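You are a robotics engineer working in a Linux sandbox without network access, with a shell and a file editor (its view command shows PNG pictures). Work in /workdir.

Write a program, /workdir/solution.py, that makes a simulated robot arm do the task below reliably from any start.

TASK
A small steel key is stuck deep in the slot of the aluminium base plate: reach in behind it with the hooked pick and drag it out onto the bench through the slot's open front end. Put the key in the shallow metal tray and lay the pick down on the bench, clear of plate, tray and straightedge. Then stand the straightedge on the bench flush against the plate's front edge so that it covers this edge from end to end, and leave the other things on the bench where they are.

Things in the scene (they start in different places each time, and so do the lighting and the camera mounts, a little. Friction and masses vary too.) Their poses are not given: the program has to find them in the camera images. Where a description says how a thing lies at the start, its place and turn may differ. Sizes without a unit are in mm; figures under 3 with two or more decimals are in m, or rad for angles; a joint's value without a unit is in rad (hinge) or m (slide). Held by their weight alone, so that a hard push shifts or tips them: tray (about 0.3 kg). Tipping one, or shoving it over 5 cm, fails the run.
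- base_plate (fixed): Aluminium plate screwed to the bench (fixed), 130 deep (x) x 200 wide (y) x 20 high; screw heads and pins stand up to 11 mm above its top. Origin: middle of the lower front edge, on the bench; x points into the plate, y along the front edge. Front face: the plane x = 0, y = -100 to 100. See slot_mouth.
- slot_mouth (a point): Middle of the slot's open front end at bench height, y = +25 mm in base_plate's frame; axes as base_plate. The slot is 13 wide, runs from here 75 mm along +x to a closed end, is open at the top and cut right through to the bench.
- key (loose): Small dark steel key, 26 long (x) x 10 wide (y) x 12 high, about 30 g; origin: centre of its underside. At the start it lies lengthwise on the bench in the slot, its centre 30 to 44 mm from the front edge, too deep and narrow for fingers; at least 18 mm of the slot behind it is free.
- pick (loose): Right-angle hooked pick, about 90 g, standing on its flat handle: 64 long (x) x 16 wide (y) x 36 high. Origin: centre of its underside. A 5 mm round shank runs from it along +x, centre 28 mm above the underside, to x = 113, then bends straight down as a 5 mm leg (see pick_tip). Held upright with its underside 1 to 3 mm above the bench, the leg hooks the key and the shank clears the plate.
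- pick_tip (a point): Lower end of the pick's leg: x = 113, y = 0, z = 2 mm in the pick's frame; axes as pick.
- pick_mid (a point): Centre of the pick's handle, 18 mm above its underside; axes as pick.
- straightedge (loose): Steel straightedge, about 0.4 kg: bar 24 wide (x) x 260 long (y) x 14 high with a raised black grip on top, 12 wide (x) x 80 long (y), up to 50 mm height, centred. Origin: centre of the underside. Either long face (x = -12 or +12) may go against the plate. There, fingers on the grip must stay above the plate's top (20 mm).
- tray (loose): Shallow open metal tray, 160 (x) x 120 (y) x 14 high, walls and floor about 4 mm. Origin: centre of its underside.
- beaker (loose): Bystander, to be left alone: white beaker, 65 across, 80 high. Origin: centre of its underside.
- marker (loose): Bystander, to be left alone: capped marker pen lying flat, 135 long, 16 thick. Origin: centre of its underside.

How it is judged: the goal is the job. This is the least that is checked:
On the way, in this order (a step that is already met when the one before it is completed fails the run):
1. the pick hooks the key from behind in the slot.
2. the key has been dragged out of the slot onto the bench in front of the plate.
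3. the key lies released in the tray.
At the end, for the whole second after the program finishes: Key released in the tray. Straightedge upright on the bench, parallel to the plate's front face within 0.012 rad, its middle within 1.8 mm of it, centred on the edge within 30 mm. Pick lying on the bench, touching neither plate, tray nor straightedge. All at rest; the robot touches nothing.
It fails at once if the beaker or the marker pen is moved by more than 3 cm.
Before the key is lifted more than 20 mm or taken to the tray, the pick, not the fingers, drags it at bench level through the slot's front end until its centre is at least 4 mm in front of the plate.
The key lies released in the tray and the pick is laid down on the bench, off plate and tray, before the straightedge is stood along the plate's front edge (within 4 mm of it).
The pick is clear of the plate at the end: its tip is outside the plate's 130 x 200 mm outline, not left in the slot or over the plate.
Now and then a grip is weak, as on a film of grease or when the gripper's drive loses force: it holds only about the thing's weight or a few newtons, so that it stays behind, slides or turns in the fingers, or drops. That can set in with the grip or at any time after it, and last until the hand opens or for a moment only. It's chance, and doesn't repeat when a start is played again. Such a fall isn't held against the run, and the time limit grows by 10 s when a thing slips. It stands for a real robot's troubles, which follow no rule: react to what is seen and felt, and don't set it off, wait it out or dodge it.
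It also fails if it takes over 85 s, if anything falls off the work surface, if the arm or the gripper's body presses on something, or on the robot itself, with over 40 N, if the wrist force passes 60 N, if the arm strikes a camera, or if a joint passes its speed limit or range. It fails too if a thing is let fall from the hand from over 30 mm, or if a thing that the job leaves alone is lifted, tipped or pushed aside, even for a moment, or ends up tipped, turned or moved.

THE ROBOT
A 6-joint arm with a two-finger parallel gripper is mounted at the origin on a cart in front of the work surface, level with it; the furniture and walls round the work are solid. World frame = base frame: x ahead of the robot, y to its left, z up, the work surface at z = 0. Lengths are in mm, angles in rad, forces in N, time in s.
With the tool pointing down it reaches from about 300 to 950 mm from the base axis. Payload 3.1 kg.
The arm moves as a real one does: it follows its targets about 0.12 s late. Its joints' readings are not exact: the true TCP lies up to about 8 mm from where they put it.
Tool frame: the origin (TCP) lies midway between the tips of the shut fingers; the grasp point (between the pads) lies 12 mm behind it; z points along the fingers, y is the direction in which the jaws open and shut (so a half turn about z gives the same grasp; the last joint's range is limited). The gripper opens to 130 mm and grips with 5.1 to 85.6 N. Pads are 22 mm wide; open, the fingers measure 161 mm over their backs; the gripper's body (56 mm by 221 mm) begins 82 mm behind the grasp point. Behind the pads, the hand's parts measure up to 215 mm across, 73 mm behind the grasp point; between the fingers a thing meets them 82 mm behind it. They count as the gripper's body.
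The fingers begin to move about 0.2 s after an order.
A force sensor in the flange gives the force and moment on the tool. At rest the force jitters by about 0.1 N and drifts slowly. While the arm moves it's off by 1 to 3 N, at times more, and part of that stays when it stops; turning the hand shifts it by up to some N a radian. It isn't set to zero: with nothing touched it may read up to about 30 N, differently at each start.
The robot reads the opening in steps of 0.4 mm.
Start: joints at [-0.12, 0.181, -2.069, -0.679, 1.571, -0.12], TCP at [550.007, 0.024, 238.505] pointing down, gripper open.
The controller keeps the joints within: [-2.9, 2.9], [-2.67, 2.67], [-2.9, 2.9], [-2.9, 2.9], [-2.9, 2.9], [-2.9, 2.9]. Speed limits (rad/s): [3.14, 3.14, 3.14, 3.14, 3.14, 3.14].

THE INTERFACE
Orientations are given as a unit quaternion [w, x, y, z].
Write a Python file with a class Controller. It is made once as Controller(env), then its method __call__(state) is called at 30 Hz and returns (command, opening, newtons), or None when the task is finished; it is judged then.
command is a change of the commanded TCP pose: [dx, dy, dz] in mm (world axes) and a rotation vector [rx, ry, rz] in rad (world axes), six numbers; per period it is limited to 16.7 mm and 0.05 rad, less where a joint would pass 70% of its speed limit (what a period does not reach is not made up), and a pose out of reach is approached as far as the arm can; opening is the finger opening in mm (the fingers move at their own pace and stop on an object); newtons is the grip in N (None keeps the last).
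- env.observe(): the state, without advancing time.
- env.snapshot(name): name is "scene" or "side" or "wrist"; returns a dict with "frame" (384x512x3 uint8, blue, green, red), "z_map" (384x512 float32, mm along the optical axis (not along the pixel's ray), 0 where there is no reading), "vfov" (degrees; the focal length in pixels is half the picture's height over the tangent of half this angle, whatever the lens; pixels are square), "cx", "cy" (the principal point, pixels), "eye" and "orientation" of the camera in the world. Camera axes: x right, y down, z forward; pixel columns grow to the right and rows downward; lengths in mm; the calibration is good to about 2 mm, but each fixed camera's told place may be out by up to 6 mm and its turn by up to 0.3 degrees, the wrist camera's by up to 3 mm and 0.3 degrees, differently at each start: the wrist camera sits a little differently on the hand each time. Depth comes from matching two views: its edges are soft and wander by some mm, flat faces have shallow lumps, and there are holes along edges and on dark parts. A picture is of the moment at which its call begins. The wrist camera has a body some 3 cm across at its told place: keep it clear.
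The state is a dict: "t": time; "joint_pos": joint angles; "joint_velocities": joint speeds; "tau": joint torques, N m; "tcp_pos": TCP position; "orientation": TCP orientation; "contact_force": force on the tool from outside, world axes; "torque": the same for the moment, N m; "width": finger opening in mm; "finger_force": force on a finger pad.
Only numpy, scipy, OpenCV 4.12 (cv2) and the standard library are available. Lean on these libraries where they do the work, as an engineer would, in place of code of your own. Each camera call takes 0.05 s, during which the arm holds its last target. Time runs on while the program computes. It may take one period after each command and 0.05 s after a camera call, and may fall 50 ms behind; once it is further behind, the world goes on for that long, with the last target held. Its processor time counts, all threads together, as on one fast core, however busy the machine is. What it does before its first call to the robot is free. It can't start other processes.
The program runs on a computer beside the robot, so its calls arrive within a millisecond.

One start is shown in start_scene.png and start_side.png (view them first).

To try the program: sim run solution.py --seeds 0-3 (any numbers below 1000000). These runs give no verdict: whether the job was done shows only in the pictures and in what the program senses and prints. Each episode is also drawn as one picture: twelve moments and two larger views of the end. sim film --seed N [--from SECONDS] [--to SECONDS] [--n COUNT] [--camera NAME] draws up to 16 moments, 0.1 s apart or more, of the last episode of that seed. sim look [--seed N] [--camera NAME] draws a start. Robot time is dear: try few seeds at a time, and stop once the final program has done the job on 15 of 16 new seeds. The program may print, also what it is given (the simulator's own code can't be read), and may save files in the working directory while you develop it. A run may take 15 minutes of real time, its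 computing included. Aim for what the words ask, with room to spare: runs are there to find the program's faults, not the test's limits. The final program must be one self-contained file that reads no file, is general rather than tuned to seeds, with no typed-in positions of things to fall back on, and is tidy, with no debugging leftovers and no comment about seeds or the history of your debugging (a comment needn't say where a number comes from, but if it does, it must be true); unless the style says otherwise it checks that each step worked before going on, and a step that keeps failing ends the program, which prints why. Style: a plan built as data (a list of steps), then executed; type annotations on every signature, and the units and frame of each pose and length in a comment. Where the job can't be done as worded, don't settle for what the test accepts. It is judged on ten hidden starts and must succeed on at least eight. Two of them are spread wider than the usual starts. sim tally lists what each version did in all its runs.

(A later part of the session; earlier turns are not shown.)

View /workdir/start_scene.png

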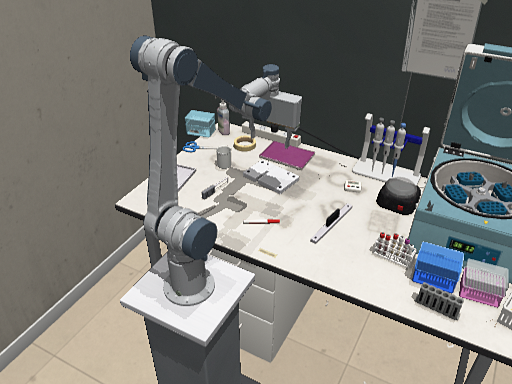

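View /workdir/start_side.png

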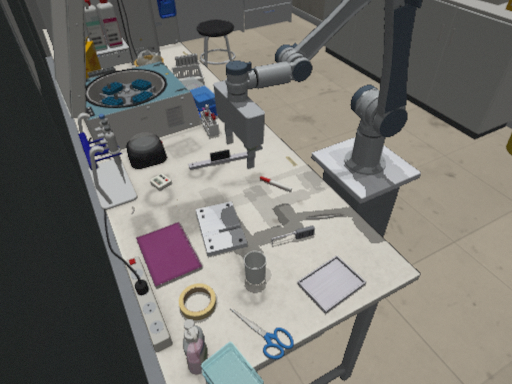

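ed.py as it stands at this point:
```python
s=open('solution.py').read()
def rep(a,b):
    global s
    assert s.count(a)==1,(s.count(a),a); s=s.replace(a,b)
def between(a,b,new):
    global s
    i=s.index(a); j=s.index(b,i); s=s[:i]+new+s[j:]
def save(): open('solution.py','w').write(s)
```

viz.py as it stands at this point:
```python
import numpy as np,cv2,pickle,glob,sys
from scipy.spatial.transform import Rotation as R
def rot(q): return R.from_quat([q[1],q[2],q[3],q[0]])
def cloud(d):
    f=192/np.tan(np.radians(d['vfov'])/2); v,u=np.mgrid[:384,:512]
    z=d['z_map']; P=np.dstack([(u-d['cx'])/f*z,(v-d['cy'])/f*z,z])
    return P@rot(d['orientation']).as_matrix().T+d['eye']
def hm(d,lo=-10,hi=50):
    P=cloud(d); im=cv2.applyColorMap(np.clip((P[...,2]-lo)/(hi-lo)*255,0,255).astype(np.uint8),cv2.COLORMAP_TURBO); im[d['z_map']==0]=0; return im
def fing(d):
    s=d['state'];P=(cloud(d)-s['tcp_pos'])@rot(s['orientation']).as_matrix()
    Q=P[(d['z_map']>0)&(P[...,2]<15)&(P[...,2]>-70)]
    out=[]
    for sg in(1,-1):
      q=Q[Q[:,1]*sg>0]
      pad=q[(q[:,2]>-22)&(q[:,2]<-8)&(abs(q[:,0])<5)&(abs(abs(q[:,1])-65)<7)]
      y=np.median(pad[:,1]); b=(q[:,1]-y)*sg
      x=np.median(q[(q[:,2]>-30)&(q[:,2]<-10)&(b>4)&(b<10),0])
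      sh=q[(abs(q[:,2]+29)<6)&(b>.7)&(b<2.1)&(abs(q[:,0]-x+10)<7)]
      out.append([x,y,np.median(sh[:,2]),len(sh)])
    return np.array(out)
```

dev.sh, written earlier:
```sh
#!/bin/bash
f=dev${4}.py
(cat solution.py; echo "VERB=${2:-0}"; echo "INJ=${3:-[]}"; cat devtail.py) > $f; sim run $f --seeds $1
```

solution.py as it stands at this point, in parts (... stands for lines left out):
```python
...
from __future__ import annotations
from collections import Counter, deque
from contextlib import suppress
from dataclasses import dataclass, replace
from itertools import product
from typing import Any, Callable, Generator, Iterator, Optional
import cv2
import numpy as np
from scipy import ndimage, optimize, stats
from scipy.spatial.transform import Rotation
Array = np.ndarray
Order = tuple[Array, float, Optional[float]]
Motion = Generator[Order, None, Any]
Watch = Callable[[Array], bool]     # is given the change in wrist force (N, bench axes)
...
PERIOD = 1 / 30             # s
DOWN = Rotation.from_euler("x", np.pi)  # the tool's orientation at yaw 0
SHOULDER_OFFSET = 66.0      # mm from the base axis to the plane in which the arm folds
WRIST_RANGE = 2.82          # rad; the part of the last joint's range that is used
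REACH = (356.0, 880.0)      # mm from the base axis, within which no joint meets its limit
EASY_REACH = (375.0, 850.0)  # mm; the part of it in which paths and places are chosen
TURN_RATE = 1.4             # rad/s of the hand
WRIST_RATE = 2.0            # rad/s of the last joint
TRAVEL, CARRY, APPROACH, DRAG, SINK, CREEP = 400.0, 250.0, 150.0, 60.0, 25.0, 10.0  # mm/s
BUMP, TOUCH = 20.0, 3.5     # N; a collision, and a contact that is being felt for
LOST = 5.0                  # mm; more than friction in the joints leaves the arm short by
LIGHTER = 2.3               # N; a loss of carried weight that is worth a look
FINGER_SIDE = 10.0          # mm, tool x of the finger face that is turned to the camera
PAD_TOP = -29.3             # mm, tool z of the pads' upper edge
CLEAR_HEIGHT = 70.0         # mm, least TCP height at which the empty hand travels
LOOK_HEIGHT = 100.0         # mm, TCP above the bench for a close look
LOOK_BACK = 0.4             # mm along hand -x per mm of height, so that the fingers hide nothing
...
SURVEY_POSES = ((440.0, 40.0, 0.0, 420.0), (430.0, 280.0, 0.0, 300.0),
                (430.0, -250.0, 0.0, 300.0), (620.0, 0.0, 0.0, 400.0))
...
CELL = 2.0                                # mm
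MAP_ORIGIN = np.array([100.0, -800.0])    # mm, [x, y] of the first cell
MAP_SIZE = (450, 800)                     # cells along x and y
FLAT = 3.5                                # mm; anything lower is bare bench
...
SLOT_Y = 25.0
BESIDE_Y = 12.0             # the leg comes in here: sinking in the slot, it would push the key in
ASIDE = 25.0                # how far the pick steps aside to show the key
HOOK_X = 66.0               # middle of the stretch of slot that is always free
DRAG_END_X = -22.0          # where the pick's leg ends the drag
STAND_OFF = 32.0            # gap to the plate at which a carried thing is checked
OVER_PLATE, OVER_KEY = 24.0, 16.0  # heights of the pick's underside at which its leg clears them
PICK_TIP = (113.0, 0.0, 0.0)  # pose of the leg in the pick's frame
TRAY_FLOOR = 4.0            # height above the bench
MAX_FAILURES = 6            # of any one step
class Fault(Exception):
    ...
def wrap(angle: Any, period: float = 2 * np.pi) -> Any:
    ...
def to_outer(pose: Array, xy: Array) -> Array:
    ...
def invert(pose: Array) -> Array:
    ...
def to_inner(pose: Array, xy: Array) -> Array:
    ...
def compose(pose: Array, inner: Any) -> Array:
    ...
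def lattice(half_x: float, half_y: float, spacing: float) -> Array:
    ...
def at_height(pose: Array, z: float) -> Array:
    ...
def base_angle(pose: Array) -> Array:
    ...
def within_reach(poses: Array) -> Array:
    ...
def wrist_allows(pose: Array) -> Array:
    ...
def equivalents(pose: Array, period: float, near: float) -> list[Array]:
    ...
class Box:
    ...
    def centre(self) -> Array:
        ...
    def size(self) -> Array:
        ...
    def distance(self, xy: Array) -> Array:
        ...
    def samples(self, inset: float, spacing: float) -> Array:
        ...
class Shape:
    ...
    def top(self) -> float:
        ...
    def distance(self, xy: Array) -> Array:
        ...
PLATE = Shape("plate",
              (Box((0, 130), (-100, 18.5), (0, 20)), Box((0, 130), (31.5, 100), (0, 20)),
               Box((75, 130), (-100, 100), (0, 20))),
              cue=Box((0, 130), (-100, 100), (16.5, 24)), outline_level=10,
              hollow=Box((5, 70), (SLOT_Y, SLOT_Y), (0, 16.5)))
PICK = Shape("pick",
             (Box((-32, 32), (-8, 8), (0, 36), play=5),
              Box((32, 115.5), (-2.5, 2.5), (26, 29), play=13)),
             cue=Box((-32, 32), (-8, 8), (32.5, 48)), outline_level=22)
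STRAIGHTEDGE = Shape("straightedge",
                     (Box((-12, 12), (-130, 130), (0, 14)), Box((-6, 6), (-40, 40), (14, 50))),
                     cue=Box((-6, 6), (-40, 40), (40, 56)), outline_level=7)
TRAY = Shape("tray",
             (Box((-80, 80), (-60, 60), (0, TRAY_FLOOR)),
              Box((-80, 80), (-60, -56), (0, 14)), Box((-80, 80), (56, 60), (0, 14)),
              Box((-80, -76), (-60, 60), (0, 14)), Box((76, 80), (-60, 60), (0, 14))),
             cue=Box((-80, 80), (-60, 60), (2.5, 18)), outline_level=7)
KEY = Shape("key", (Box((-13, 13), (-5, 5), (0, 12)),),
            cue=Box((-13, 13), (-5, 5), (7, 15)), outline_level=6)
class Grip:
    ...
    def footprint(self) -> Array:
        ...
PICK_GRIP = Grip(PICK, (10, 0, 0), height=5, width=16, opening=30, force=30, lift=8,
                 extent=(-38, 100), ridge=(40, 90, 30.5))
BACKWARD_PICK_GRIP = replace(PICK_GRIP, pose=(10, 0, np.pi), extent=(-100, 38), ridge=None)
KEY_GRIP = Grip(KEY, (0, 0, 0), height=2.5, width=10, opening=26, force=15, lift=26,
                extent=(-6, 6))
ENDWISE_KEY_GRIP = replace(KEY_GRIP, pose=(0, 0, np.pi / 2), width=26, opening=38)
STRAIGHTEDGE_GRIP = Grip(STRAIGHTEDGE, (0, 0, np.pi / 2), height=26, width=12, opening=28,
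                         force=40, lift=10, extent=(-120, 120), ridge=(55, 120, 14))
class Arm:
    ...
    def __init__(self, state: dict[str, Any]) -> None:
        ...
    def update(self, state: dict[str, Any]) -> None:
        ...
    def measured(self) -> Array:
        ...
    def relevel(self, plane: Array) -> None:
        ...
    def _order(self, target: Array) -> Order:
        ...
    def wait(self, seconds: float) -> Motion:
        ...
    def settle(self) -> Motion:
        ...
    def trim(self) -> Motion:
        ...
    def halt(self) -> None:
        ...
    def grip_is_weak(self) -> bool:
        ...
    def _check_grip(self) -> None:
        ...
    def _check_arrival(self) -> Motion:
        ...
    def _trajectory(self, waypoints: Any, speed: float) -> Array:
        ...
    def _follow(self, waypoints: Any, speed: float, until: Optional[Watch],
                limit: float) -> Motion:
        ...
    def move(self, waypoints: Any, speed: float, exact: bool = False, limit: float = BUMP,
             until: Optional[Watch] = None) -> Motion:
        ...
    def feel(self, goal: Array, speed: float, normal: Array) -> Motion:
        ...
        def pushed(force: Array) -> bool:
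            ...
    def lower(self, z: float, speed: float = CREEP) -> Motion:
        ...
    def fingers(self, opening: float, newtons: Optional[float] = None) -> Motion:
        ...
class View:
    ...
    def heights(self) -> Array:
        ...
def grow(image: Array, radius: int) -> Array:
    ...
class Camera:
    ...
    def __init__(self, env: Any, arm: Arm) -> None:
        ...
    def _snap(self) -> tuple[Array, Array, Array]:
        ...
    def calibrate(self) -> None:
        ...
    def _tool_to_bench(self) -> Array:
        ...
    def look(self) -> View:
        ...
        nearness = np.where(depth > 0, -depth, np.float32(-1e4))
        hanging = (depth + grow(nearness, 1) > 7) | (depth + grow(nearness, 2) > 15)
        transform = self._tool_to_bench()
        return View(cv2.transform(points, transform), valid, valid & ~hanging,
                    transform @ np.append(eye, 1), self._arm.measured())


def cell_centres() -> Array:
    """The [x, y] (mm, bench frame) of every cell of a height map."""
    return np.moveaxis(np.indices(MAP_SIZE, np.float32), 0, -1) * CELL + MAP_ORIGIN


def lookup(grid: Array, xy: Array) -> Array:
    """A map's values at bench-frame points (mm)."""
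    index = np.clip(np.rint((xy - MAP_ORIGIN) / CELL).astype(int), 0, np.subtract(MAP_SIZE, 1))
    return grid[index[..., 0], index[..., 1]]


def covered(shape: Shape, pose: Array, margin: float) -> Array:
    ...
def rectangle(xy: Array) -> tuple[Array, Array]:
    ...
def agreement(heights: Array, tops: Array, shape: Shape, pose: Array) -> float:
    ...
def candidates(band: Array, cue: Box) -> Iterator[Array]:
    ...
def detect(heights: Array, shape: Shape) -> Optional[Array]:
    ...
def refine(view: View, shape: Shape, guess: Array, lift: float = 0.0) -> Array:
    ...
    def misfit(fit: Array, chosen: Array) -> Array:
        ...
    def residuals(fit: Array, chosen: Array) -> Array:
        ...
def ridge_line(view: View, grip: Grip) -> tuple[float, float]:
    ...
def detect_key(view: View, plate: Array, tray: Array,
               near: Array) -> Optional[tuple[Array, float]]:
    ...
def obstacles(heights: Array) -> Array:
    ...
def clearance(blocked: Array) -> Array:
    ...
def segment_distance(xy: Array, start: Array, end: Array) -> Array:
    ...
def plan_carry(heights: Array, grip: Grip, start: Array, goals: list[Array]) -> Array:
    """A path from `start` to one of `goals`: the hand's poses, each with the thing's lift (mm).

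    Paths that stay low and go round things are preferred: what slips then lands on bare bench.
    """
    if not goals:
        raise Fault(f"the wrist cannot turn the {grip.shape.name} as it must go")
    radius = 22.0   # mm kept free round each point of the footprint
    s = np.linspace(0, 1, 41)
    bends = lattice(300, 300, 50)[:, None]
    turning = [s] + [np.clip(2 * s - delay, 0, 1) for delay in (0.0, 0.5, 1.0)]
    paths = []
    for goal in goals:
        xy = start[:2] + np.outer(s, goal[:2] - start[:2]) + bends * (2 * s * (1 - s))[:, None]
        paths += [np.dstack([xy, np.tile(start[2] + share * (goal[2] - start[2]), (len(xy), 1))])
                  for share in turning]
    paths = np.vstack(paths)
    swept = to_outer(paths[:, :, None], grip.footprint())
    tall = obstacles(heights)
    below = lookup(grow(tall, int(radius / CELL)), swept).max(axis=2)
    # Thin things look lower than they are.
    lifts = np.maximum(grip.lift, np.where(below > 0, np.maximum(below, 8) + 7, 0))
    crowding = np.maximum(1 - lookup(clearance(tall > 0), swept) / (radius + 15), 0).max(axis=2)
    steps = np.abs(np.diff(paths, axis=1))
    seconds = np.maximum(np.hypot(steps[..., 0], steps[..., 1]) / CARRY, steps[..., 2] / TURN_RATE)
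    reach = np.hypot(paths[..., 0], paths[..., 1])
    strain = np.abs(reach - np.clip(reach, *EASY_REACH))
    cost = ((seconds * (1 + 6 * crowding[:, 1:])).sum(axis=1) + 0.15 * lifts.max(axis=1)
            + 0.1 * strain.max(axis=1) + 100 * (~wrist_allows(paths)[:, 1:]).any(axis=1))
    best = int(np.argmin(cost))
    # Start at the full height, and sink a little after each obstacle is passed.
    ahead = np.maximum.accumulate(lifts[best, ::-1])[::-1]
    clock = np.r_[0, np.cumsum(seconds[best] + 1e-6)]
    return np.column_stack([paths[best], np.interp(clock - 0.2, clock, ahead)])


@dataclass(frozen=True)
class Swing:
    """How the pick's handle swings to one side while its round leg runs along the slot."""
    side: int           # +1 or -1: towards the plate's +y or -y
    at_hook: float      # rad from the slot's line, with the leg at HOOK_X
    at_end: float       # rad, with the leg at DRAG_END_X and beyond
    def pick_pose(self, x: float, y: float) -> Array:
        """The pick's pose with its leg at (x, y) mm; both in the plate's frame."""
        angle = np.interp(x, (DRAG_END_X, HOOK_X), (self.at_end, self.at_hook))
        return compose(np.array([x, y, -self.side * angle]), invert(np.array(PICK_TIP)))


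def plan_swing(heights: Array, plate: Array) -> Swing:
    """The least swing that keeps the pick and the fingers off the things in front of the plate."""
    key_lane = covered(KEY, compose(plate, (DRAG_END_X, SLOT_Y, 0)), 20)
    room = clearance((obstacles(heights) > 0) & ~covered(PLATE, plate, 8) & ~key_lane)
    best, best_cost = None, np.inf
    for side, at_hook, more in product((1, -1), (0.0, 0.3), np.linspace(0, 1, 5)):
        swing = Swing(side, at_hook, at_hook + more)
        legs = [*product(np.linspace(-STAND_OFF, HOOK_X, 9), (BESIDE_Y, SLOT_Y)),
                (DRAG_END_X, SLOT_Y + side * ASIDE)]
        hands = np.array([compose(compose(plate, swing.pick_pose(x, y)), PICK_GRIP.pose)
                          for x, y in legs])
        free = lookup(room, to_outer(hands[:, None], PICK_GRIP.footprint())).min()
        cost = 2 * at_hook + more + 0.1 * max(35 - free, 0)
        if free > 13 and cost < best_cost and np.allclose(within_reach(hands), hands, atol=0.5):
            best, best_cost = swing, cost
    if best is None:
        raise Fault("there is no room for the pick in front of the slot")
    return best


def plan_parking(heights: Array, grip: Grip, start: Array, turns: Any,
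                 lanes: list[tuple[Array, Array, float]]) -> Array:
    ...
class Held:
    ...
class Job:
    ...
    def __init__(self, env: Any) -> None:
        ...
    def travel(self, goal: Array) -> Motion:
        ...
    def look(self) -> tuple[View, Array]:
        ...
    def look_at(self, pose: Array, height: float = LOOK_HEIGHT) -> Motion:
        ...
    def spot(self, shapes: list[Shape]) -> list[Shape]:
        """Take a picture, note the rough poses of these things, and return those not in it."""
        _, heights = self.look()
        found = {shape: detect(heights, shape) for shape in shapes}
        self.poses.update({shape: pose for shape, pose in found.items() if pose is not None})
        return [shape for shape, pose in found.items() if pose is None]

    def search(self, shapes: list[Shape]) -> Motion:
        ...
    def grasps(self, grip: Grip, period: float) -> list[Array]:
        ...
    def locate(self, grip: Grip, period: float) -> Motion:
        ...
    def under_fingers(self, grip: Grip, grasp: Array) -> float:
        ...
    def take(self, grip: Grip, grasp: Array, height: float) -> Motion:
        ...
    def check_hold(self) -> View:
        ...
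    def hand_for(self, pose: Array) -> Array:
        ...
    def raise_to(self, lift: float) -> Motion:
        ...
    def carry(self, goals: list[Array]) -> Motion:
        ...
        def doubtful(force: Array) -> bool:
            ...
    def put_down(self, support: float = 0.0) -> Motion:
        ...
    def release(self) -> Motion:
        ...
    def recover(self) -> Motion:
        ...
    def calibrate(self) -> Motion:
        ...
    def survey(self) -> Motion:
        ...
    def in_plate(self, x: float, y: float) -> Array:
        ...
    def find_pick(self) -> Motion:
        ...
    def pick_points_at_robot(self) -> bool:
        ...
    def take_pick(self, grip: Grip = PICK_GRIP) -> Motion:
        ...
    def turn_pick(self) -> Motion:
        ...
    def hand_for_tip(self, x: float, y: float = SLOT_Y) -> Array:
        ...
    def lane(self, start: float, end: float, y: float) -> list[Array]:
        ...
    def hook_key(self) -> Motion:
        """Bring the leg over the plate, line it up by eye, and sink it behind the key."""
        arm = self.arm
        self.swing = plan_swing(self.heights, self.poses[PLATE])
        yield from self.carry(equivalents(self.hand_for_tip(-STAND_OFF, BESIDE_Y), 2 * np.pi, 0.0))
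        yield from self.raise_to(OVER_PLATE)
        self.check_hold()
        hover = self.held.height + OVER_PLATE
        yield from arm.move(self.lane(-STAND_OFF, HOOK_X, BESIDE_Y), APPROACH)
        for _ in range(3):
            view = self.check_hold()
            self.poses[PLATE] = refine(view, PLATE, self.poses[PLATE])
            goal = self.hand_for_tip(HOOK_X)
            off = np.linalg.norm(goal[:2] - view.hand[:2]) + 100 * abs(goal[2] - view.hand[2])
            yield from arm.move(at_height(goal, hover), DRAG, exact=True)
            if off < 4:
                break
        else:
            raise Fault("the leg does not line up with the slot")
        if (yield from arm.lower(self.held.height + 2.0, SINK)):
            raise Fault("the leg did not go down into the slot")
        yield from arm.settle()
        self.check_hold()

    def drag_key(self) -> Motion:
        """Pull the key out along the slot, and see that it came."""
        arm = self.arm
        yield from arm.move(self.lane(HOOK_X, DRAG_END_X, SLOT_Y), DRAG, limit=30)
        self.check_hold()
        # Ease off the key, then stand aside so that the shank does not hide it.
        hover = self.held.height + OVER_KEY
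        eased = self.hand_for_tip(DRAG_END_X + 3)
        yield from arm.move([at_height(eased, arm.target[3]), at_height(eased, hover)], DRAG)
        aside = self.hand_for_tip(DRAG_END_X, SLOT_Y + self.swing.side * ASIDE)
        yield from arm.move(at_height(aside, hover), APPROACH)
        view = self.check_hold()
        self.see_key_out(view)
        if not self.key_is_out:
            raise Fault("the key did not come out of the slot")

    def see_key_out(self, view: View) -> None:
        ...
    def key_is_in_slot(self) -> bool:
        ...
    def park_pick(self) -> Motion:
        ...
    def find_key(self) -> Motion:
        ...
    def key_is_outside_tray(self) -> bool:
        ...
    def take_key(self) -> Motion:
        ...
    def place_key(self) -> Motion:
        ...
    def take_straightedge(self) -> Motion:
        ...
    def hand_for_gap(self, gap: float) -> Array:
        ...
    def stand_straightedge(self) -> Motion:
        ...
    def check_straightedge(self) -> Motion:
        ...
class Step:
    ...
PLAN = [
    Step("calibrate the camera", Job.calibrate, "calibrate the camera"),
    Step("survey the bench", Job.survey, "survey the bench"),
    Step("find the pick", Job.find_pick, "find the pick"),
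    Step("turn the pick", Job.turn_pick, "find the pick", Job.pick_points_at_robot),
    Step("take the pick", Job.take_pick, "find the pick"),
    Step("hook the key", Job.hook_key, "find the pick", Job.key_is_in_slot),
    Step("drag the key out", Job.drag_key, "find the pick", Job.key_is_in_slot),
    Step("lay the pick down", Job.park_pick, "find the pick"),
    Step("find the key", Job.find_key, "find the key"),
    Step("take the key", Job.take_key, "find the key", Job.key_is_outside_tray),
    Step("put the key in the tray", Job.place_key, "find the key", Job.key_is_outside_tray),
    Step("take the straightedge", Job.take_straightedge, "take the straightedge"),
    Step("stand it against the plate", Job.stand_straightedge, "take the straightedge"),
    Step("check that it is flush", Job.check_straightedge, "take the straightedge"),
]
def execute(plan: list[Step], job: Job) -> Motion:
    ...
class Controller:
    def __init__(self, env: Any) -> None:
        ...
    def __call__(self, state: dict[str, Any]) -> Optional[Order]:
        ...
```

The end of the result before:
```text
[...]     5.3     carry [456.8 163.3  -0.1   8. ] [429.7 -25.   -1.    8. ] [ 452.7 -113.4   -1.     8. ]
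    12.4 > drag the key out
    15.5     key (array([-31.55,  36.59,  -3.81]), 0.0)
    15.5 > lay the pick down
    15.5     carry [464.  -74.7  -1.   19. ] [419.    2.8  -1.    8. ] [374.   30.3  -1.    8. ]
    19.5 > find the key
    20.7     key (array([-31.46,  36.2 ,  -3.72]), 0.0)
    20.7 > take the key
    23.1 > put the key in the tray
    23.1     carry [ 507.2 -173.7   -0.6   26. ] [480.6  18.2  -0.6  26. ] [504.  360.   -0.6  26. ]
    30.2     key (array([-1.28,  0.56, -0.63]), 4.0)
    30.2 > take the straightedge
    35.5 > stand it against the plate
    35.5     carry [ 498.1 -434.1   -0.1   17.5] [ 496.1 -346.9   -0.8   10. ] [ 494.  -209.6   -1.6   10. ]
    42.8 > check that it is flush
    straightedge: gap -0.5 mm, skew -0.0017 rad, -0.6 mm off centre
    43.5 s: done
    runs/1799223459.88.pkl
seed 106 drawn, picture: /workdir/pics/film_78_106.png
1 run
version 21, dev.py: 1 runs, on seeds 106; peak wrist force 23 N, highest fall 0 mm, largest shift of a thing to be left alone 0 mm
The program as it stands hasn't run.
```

```bash
cd /workdir; python3 - <<'E'
from ed import *
rep("# rad, with the leg at DRAG_END_X and beyond","# rad, from the slot's mouth on, where nothing guides the key")
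rep("np.interp(x, (DRAG_END_X, HOOK_X),","np.interp(x, (0.0, HOOK_X),")
rep("""    for side, at_hook, more in product((1, -1), (0.0, 0.3), np.linspace(0, 1, 5)):
        swing = Swing(side, at_hook, at_hook + more)
""","""    for side, at_hook, at_end in product((1, -1), (0.0, 0.25), (0.0, 0.25, 0.5, 0.75, 1.0)):
        swing = Swing(side, at_hook, at_end)
""")
rep("cost = 2 * at_hook + more +","cost = 2 * at_hook + at_end +")
between("        _, heights = self.look()\n        found","        return [shape for shape, pose",'''        view, heights = self.look()
        found = {shape: detect(heights, shape) for shape in shapes}
        for shape, pose in found.items():
            if pose is not None:
                self.poses[shape] = refine(view, shape, pose) if shape is PLATE else pose
''')
rep("note the rough poses of these things","note the poses of these things")
save()
E
./dev.sh 200 0 | grep -v carry; ./dev.sh 106 0 | grep -v carry; sim tally | tail -2
```

```text
seed 200: ran (48.29 s, 0.17 s of it while the program computed)
  peaks (forces smoothed over 0.04 s; joint_speed as a share of its limit): {'wrist_N': 23.28, 'joint_speed': 0.52}
  printed:
    0.0 > calibrate the camera
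    0.0 > survey the bench
    1.2 > find the pick
    2.9     key None
    2.9 > take the pick
    5.5 > hook the key
    5.5     Swing(side=1, at_hook=0.0, at_end=0.75)
    12.2 > drag the key out
    15.3     key (array([-30.11,  35.71,  -3.94]), 0.0)
    15.3 > lay the pick down
    18.8 > find the key
    19.9     key (array([-29.94,  36.4 ,  -3.95]), 0.0)
    19.9 > take the key
    22.3 > put the key in the tray
    22.6 s: 'put the key in the tray' failed: it slipped out of the fingers
    runs/1799223505.58f.pkl
    24.1 > find the key
    24.8     key (array([-29.89,  36.63,  -3.91]), 0.0)
    24.8 > take the key
    27.2 > put the key in the tray
    33.8     key (array([1.75, 0.4 , 2.15]), 4.0)
    33.8 > take the straightedge
    38.5 > stand it against the plate
    46.2 > check that it is flush
    straightedge: gap -0.1 mm, skew 0.0004 rad, -0.5 mm off centre
    46.8 s: done
    runs/1799223523.40.pkl
seed 200 drawn, picture: /workdir/pics/film_79_200.png
1 run
seed 106: ran (44.83 s, 0.28 s of it while the program computed)
  peaks (forces smoothed over 0.04 s; joint_speed as a share of its limit): {'wrist_N': 28.63, 'joint_speed': 0.54}
  printed:
    0.0 > calibrate the camera
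    0.0 > survey the bench
    1.2 > find the pick
    2.8     key None
    2.8 > take the pick
    5.3 > hook the key
    5.3     Swing(side=1, at_hook=0.0, at_end=1.0)
    12.2 > drag the key out
    15.5     key (array([-28.  ,  37.59,  -4.12]), 0.0)
    15.5 > lay the pick down
    19.4 > find the key
    20.6     key (array([-27.49,  37.45,  -4.12]), 0.0)
    20.6 > take the key
    23.0 > put the key in the tray
    30.0     key (array([-1.36,  0.25, -1.03]), 4.0)
    30.0 > take the straightedge
    35.3 > stand it against the plate
    42.7 > check that it is flush
    straightedge: gap -0.3 mm, skew -0.0021 rad, -0.8 mm off centre
    43.4 s: done
    runs/1799223562.25.pkl
seed 106 drawn, picture: /workdir/pics/film_80_106.png
1 run
version 22, dev.py: 2 runs, on seeds 106,200; peak wrist force 29 N, highest fall 0 mm, largest shift of a thing to be left alone 0 mm
The program as it stands hasn't run.
```

```bash
cd /workdir; python3 - <<'E'
from viz import *
import solution as S
np.set_printoptions(suppress=True,linewidth=200)
rec,log=pickle.load(open('runs/1799223562.25.pkl','rb'))
pl=None
for l in [l for l in log if 12.1<l['t']<14.5][::3]:
    x=rot(l['orientation']).apply([1,0,0]); tip=l['tcp_pos'][:2]+103*x[:2]; T=l['target']; tt=T[:2]+103*np.array([np.cos(T[2]),np.sin(T[2])])
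    if pl is None: pl=np.r_[tt,T[2]]
    print('%.2f'%l['t'],S.to_inner(pl,tip).round(1),S.to_inner(pl,tt).round(1),l['tcp_pos'][2].round(1),l['contact_force'].round(1),l['torque'].round(2))
E
sim film --seed 106 --from 12.2 --to 14.6 --n 6 --camera wrist
```

```text
12.12 [ 0.8 -0.8] [-0.  0.] 3.2 [ 0.8 -1.4  0.9] [-0.05  0.03  0.03]
12.22 [ 0.7 -0.8] [-0.  0.] 3.2 [ 0.6 -1.7  0.7] [-0.03  0.01  0.04]
12.37 [ 0.4 -1. ] [-2.2 -0.1] 3.1 [ 1.7 -1.7  0.3] [-0.06 -0.05  0.03]
12.47 [-2.4 -3.1] [-5.6 -0.3] 2.6 [ 1.1 -2.2  0.3] [-0.05 -0.02  0.05]
12.57 [-6.1 -3.9] [-9.1 -0.4] 1.9 [ 1.3 -2.3  0.6] [-0.05 -0.02  0.05]
12.67 [-9.4 -3.6] [-12.7  -0.5] 1.5 [ 1.8 -3.3  0.8] [-0.09 -0.16  0.04]
12.77 [-12.7  -3.5] [-16.4  -0.6] 1.5 [ 2.2 -2.2  1.2] [-0.09 -0.18  0.04]
12.87 [-16.4  -3.6] [-20.2  -0.8] 1.5 [ 2.4 -2.   1.1] [-0.07 -0.2   0.05]
12.97 [-20.1  -3.6] [-24.2  -0.9] 1.6 [ 2.4 -2.3  1. ] [-0.1  -0.21  0.05]
13.07 [-24.   -3.5] [-28.3  -1. ] 1.5 [ 3.6 -2.1  0.7] [-0.08 -0.21  0.05]
13.17 [-28.1  -3.6] [-32.7  -1.2] 1.6 [ 3.5 -1.9  1.6] [-0.09 -0.23  0.05]
13.27 [-32.5  -3.7] [-37.2  -1.3] 1.6 [ 3.9 -2.5  0.9] [-0.1  -0.23  0.06]
13.37 [-37.   -3.8] [-42.   -1.4] 1.6 [ 3.4 -1.6  0.7] [-0.09 -0.22  0.06]
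13.47 [-41.8  -4. ] [-47.2  -1.6] 1.6 [ 3.4 -3.   1. ] [-0.13 -0.26  0.06]
13.57 [-47.   -4.4] [-52.6  -1.7] 1.6 [ 4.  -2.6  0.8] [-0.14 -0.24  0.07]
13.67 [-52.5  -4.8] [-58.6  -1.9] 1.7 [ 3.8 -3.1  0.2] [-0.14 -0.32  0.07]
13.77 [-58.3  -4.9] [-65.3  -1.9] 1.7 [ 5.3 -3.3  1.1] [-0.12 -0.27  0.06]
13.87 [-65.2  -4.6] [-72.8  -1.9] 1.5 [ 4.7 -3.9 -1.1] [-0.12 -0.13 -0.01]
13.97 [-71.8  -2.9] [-78.9  -1.9] 1.5 [ 4.5 -3.2  0.3] [-0.06 -0.1  -0.02]
14.07 [-78.4  -2.9] [-84.9  -1.9] 1.8 [ 4.9 -3.3  0.2] [-0.05 -0.09 -0.02]
14.17 [-84.2  -2.5] [-89.   -1.9] 2.2 [ 4.  -3.2  0.2] [-0.05 -0.07 -0.02]
14.27 [-88.   -2.7] [-89.1  -1.9] 2.5 [ 3.7 -3.4 -0.5] [-0.06 -0.04 -0.01]
14.37 [-88.8  -3.4] [-89.1  -1.9] 2.8 [ 4.4 -2.9  0.3] [-0.04 -0.05 -0.02]
picture: /workdir/pics/part_40_106.png
```

```bash
cd /workdir; python3 - <<'E'
from ed import *
rep("""        arm = self.arm
        yield from arm.move(self.lane(HOOK_X, DRAG_END_X, SLOT_Y), DRAG, limit=30)
""","""        arm, swing = self.arm, self.swing
        # mm; friction in the joints holds the leg back by this while the hand moves sideways
        lead = 2.0 * swing.side * np.sign(swing.at_end - swing.at_hook)
        yield from arm.move(self.lane(HOOK_X, DRAG_END_X, SLOT_Y + lead), DRAG, limit=30)
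""")
rep("SLOT_Y + self.swing.side * ASIDE","SLOT_Y + swing.side * ASIDE")
rep("eased = self.hand_for_tip(DRAG_END_X + 3)","eased = self.hand_for_tip(DRAG_END_X + 3, SLOT_Y + lead)")
save()
E
./dev.sh 106 0 | grep -v carry; sim tally | tail -2
```

```text
seed 106: ran (44.65 s, 0.17 s of it while the program computed)
  peaks (forces smoothed over 0.04 s; joint_speed as a share of its limit): {'wrist_N': 25.81, 'joint_speed': 0.61}
  printed:
    0.0 > calibrate the camera
    0.0 > survey the bench
    1.2 > find the pick
    2.8     key None
    2.8 > take the pick
    5.3 > hook the key
    5.3     Swing(side=1, at_hook=0.0, at_end=1.0)
    12.2 > drag the key out
    15.4     key (array([-31.84,  36.32,  -3.87]), 0.0)
    15.4 > lay the pick down
    19.3 > find the key
    20.5     key (array([-31.51,  37.18,  -3.87]), 0.0)
    20.5 > take the key
    22.9 > put the key in the tray
    29.9     key (array([-1.39,  0.9 , -0.79]), 4.0)
    29.9 > take the straightedge
    35.2 > stand it against the plate
    42.6 > check that it is flush
    straightedge: gap -0.4 mm, skew -0.0004 rad, -0.8 mm off centre
    43.2 s: done
    runs/1799223629.70.pkl
seed 106 drawn, picture: /workdir/pics/film_81_106.png
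1 run
version 23, dev.py: 1 runs, on seeds 106; peak wrist force 26 N, highest fall 0 mm, largest shift of a thing to be left alone 0 mm
The program as it stands hasn't run.
```

```bash
cd /workdir; md5sum solution.py; sim run solution.py --seeds 300-307 | grep -v "drawn\|printed"; sim tally | tail -1
```

```text
61f99932122c8ab878cb9d183a734bcd  solution.py
seed 300: ran (43.12 s, 0.17 s of it while the program computed)
  peaks (forces smoothed over 0.04 s; joint_speed as a share of its limit): {'wrist_N': 22.48, 'joint_speed': 0.62}
    straightedge: gap -0.4 mm, skew -0.0003 rad, -0.6 mm off centre
    41.8 s: done
seed 301: ran (45.01 s, 0.16 s of it while the program computed)
  peaks (forces smoothed over 0.04 s; joint_speed as a share of its limit): {'wrist_N': 25.0, 'joint_speed': 0.51}
    straightedge: gap 0.3 mm, skew 0.0003 rad, -0.2 mm off centre
    43.6 s: done
seed 302: ran (45.98 s, 0.12 s of it while the program computed)
  peaks (forces smoothed over 0.04 s; joint_speed as a share of its limit): {'wrist_N': 24.26, 'joint_speed': 0.58}
    straightedge: gap -0.1 mm, skew 0.0025 rad, -1.6 mm off centre
    44.6 s: done
seed 303: ran (43.93 s, 0.05 s of it while the program computed)
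  peaks (forces smoothed over 0.04 s; joint_speed as a share of its limit): {'wrist_N': 25.1, 'joint_speed': 0.6}
    straightedge: gap -0.4 mm, skew 0.0006 rad, 0.8 mm off centre
    42.6 s: done
seed 304: ran (51.43 s, 0.13 s of it while the program computed)
  peaks (forces smoothed over 0.04 s; joint_speed as a share of its limit): {'wrist_N': 27.57, 'joint_speed': 0.56}
    7.2 s: 'hook the key' failed: it has slipped in the fingers (4.0 mm, 0.012 rad)
    straightedge: gap -0.0 mm, skew -0.0009 rad, -1.2 mm off centre
    50.0 s: done
seed 305: ran (45.37 s, 0.17 s of it while the program computed)
  peaks (forces smoothed over 0.04 s; joint_speed as a share of its limit): {'wrist_N': 24.7, 'joint_speed': 0.64}
    straightedge: gap -0.2 mm, skew -0.0031 rad, 0.5 mm off centre
    44.0 s: done
seed 306: ran (50.88 s)
  peaks (forces smoothed over 0.04 s; joint_speed as a share of its limit): {'wrist_N': 27.06, 'joint_speed': 0.59}
    6.0 s: 'hook the key' failed: the fingers have lost their force
    straightedge: gap -0.3 mm, skew 0.0004 rad, -1.7 mm off centre
    49.5 s: done
seed 307: ran (43.35 s, 0.07 s of it while the program computed)
  peaks (forces smoothed over 0.04 s; joint_speed as a share of its limit): {'wrist_N': 22.24, 'joint_speed': 0.51}
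    straightedge: gap -0.4 mm, skew -0.0007 rad, 0.1 mm off centre
    42.0 s: done
8 run
version 24, solution.py as it stands: 8 runs, on seeds 300-307; peak wrist force 28 N, highest fall 0 mm, largest shift of a thing to be left alone 0 mm
```

```bash
cd /workdir; sim run solution.py --seeds 308-315 | grep -v "drawn\|printed"; sim tally | tail -1; python3 - <<'E'
import glob,cv2,numpy as np
E=[]
for s in range(300,316):
    b=cv2.imread(glob.glob(f'pics/film_*_{s}.png')[0])[-450:,600:]
    e=cv2.resize(b[130:430,110:490],None,fx=1.3,fy=1.3,interpolation=cv2.INTER_CUBIC); cv2.putText(e,str(s),(5,20),0,.7,(0,255,255),2); E.append(e)
cv2.imwrite('m.png',np.vstack([np.hstack(E[i:i+4]) for i in range(0,16,4)]))
E
```

View /workdir/m.png

```text
seed 308: ran (52.93 s, 0.05 s of it while the program computed)
  peaks (forces smoothed over 0.04 s; joint_speed as a share of its limit): {'wrist_N': 22.93, 'joint_speed': 0.51}
    straightedge: gap -0.6 mm, skew 0.0015 rad, 0.6 mm off centre
    51.6 s: done
seed 309: ran (44.23 s, 0.11 s of it while the program computed)
  peaks (forces smoothed over 0.04 s; joint_speed as a share of its limit): {'wrist_N': 20.69, 'joint_speed': 0.56}
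    straightedge: gap -0.2 mm, skew -0.0016 rad, -0.4 mm off centre
    42.9 s: done
seed 310: ran (43.6 s, 0.23 s of it while the program computed)
  peaks (forces smoothed over 0.04 s; joint_speed as a share of its limit): {'wrist_N': 22.75, 'joint_speed': 0.48}
    straightedge: gap -0.3 mm, skew 0.0002 rad, -0.7 mm off centre
    42.2 s: done
seed 311: ran (45.82 s, 0.17 s of it while the program computed)
  peaks (forces smoothed over 0.04 s; joint_speed as a share of its limit): {'wrist_N': 25.19, 'joint_speed': 0.41}
    straightedge: gap -0.0 mm, skew 0.0005 rad, -1.1 mm off centre
    44.4 s: done
seed 312: ran (44.77 s, 0.12 s of it while the program computed)
  peaks (forces smoothed over 0.04 s; joint_speed as a share of its limit): {'wrist_N': 23.23, 'joint_speed': 0.51}
    straightedge: gap -0.3 mm, skew 0.0018 rad, -0.0 mm off centre
    43.4 s: done
seed 313: ran (43.77 s, 0.12 s of it while the program computed)
  peaks (forces smoothed over 0.04 s; joint_speed as a share of its limit): {'wrist_N': 20.9, 'joint_speed': 0.44}
    straightedge: gap -0.1 mm, skew -0.0019 rad, 1.2 mm off centre
    42.4 s: done
seed 314: ran (47.28 s, 0.17 s of it while the program computed)
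  peaks (forces smoothed over 0.04 s; joint_speed as a share of its limit): {'wrist_N': 26.15, 'joint_speed': 0.57}
    22.2 s: 'put the key in the tray' failed: it slipped out of the fingers
    straightedge: gap -0.6 mm, skew -0.0008 rad, 0.3 mm off centre
    45.9 s: done
seed 315: ran (50.6 s, 0.12 s of it while the program computed)
  peaks (forces smoothed over 0.04 s; joint_speed as a share of its limit): {'wrist_N': 9.45, 'joint_speed': 0.55}
    6.5 s: 'hook the key' failed: the fingers have lost their force
    straightedge: gap -0.1 mm, skew -0.0010 rad, -0.5 mm off centre
    49.2 s: done
8 run
version 24, solution.py as it stands: 16 runs, on seeds 300-315; peak wrist force 28 N, highest fall 0 mm, largest shift of a thing to be left alone 0 mm
```

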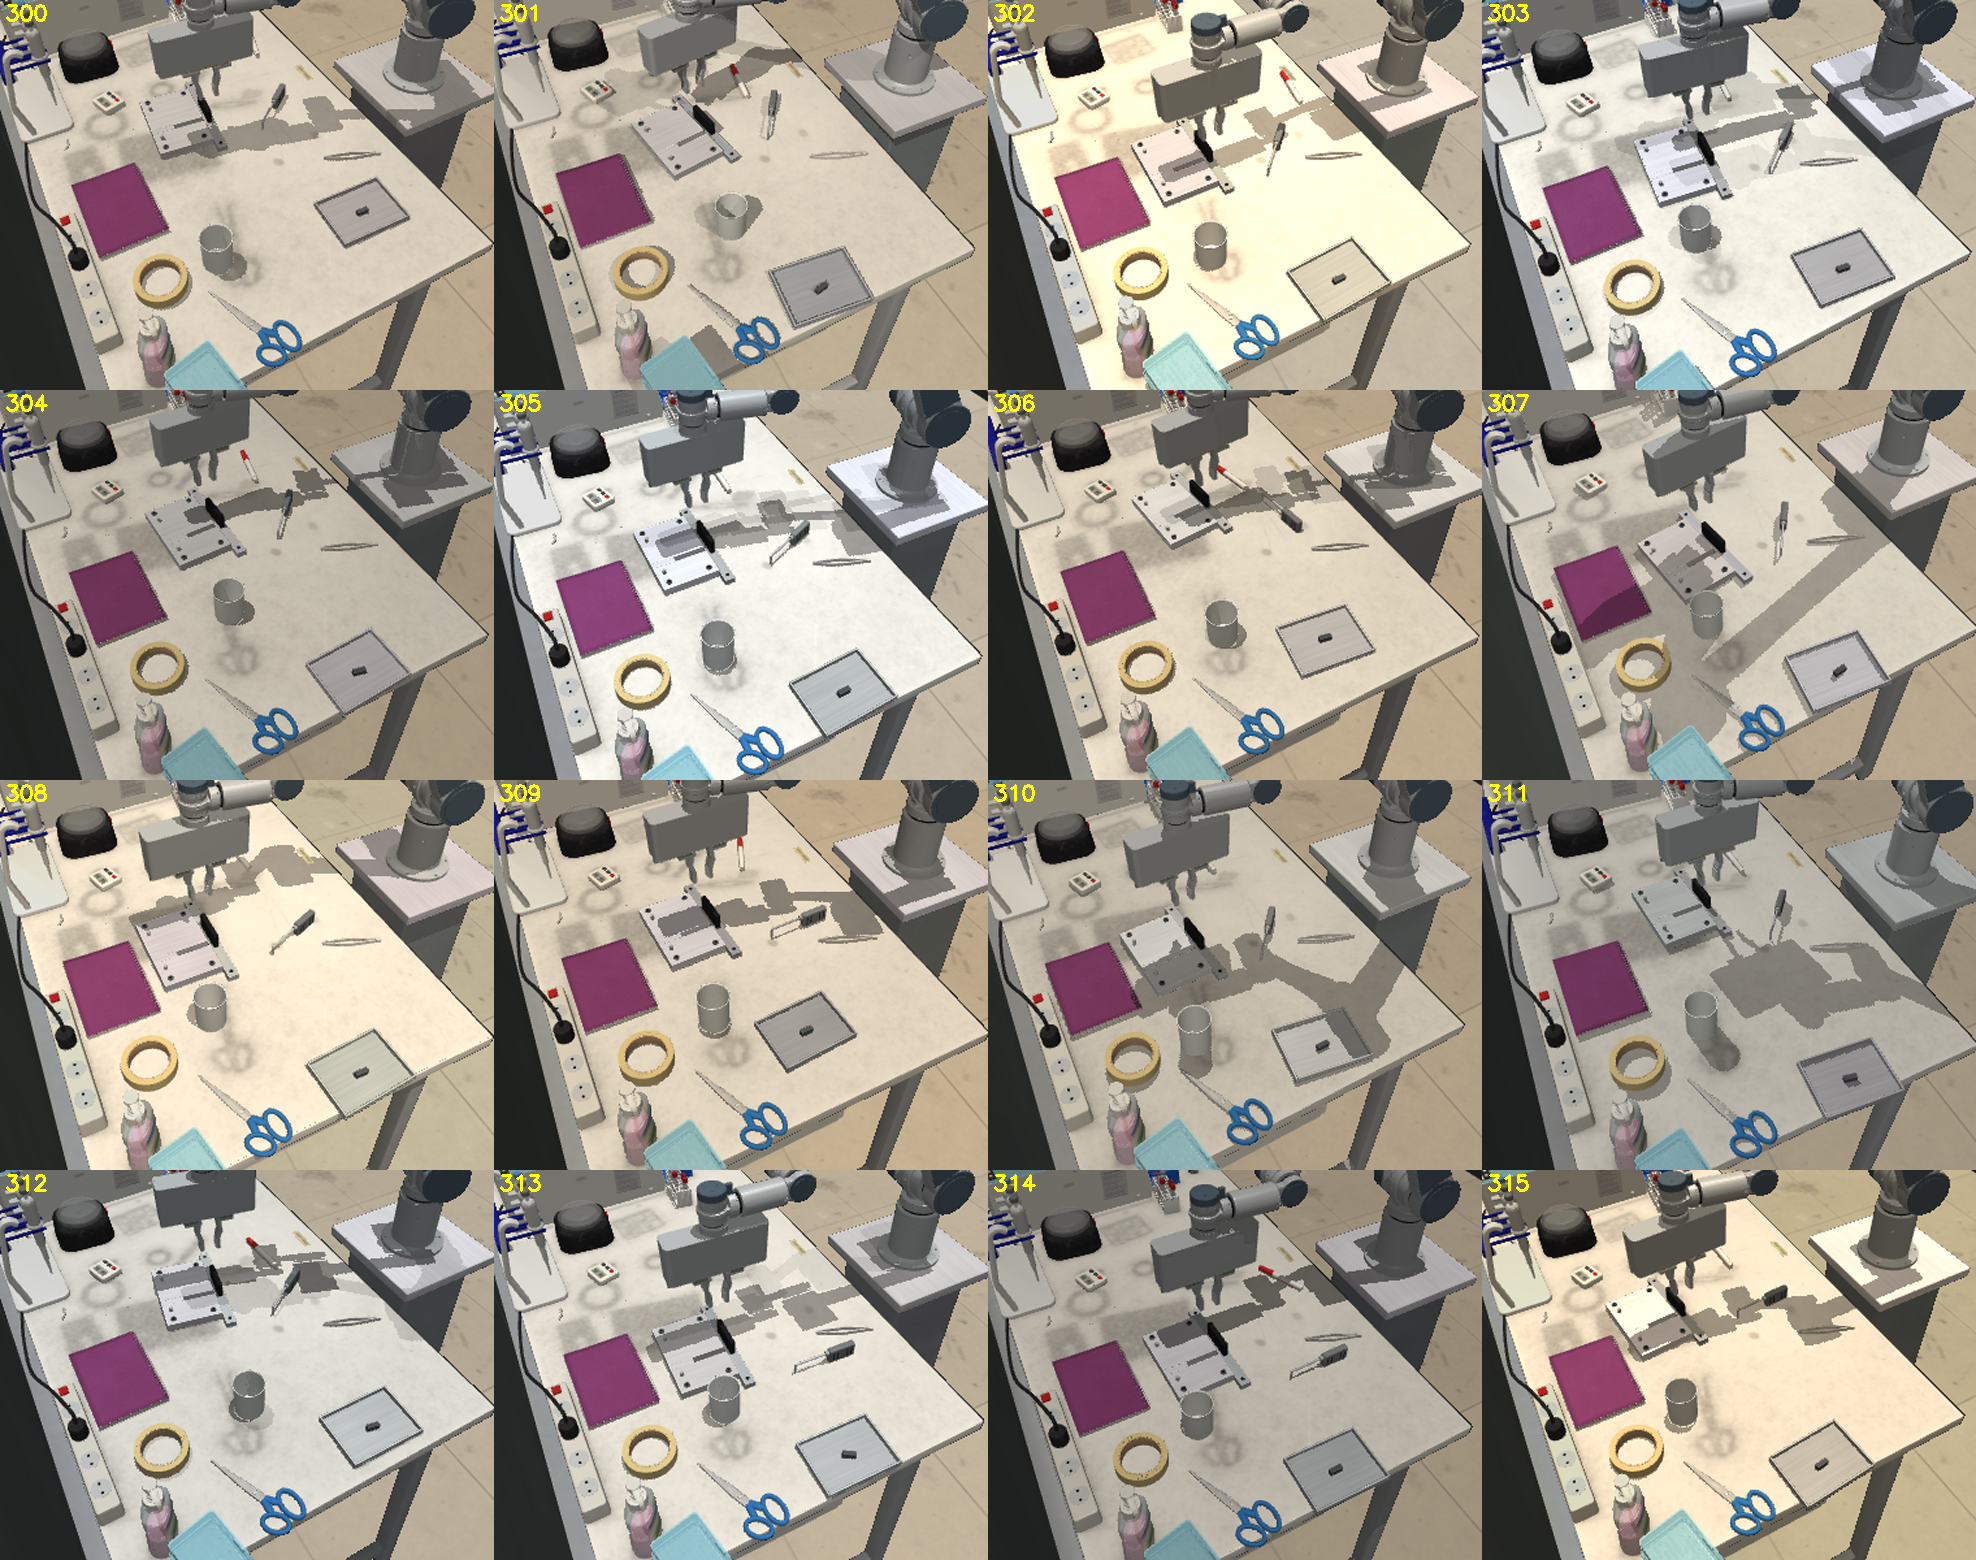

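```bash
cd /workdir; python3 - <<'E'
import ast,re
s=open('solution.py').read(); t=ast.parse(s)
for n in ast.walk(t):
    if isinstance(n,ast.FunctionDef) and (n.returns is None or any(a.annotation is None and a.arg!='self' for a in n.args.args)): print('unannotated',n.name)
names=[n.name for n in ast.walk(t) if isinstance(n,(ast.FunctionDef,ast.ClassDef))]+re.findall(r'^([A-Z_]+) =',s,re.M)
print('unused:',[n for n in names if len(re.findall(r'\b'+n+r'\b',s))<2]); print(re.findall(r'seed|open\(|pickle|lambda',s), s.count('\n'))
E
md5sum solution.py; mkdir -p scratch; mv cap*.py dev*.py dev.sh an.py ed.py lg*.py off*.py viz.py D.pkl m*.png data old runs scratch/; rm -rf __pycache__; ls
```

```text
unused: ['cell_centres', 'Controller', '__call__']
[] 1223
61f99932122c8ab878cb9d183a734bcd  solution.py
pics
scratch
solution.py
start_scene.png
start_side.png
```

```bash
cd /workdir; python3 - <<'E'
s=open('solution.py').read(); a=s.index('def cell_centres'); b=s.index('def lookup('); open('solution.py','w').write(s[:a]+s[b:])
E
sim run solution.py --seeds 400-401 | grep -v "drawn\|printed"; sim tally | tail -1
```

```text
seed 400: ran (44.3 s, 0.1 s of it while the program computed)
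  peaks (forces smoothed over 0.04 s; joint_speed as a share of its limit): {'wrist_N': 22.19, 'joint_speed': 0.51}
    straightedge: gap -0.5 mm, skew -0.0016 rad, 0.7 mm off centre
    42.9 s: done
seed 401: ran (44.8 s, 0.27 s of it while the program computed)
  peaks (forces smoothed over 0.04 s; joint_speed as a share of its limit): {'wrist_N': 17.67, 'joint_speed': 0.59}
    straightedge: gap -0.3 mm, skew -0.0003 rad, 0.1 mm off centre
    43.4 s: done
2 run
version 25, solution.py as it stands: 2 runs, on seeds 400-401; peak wrist force 22 N, highest fall 0 mm, largest shift of a thing to be left alone 0 mm
```

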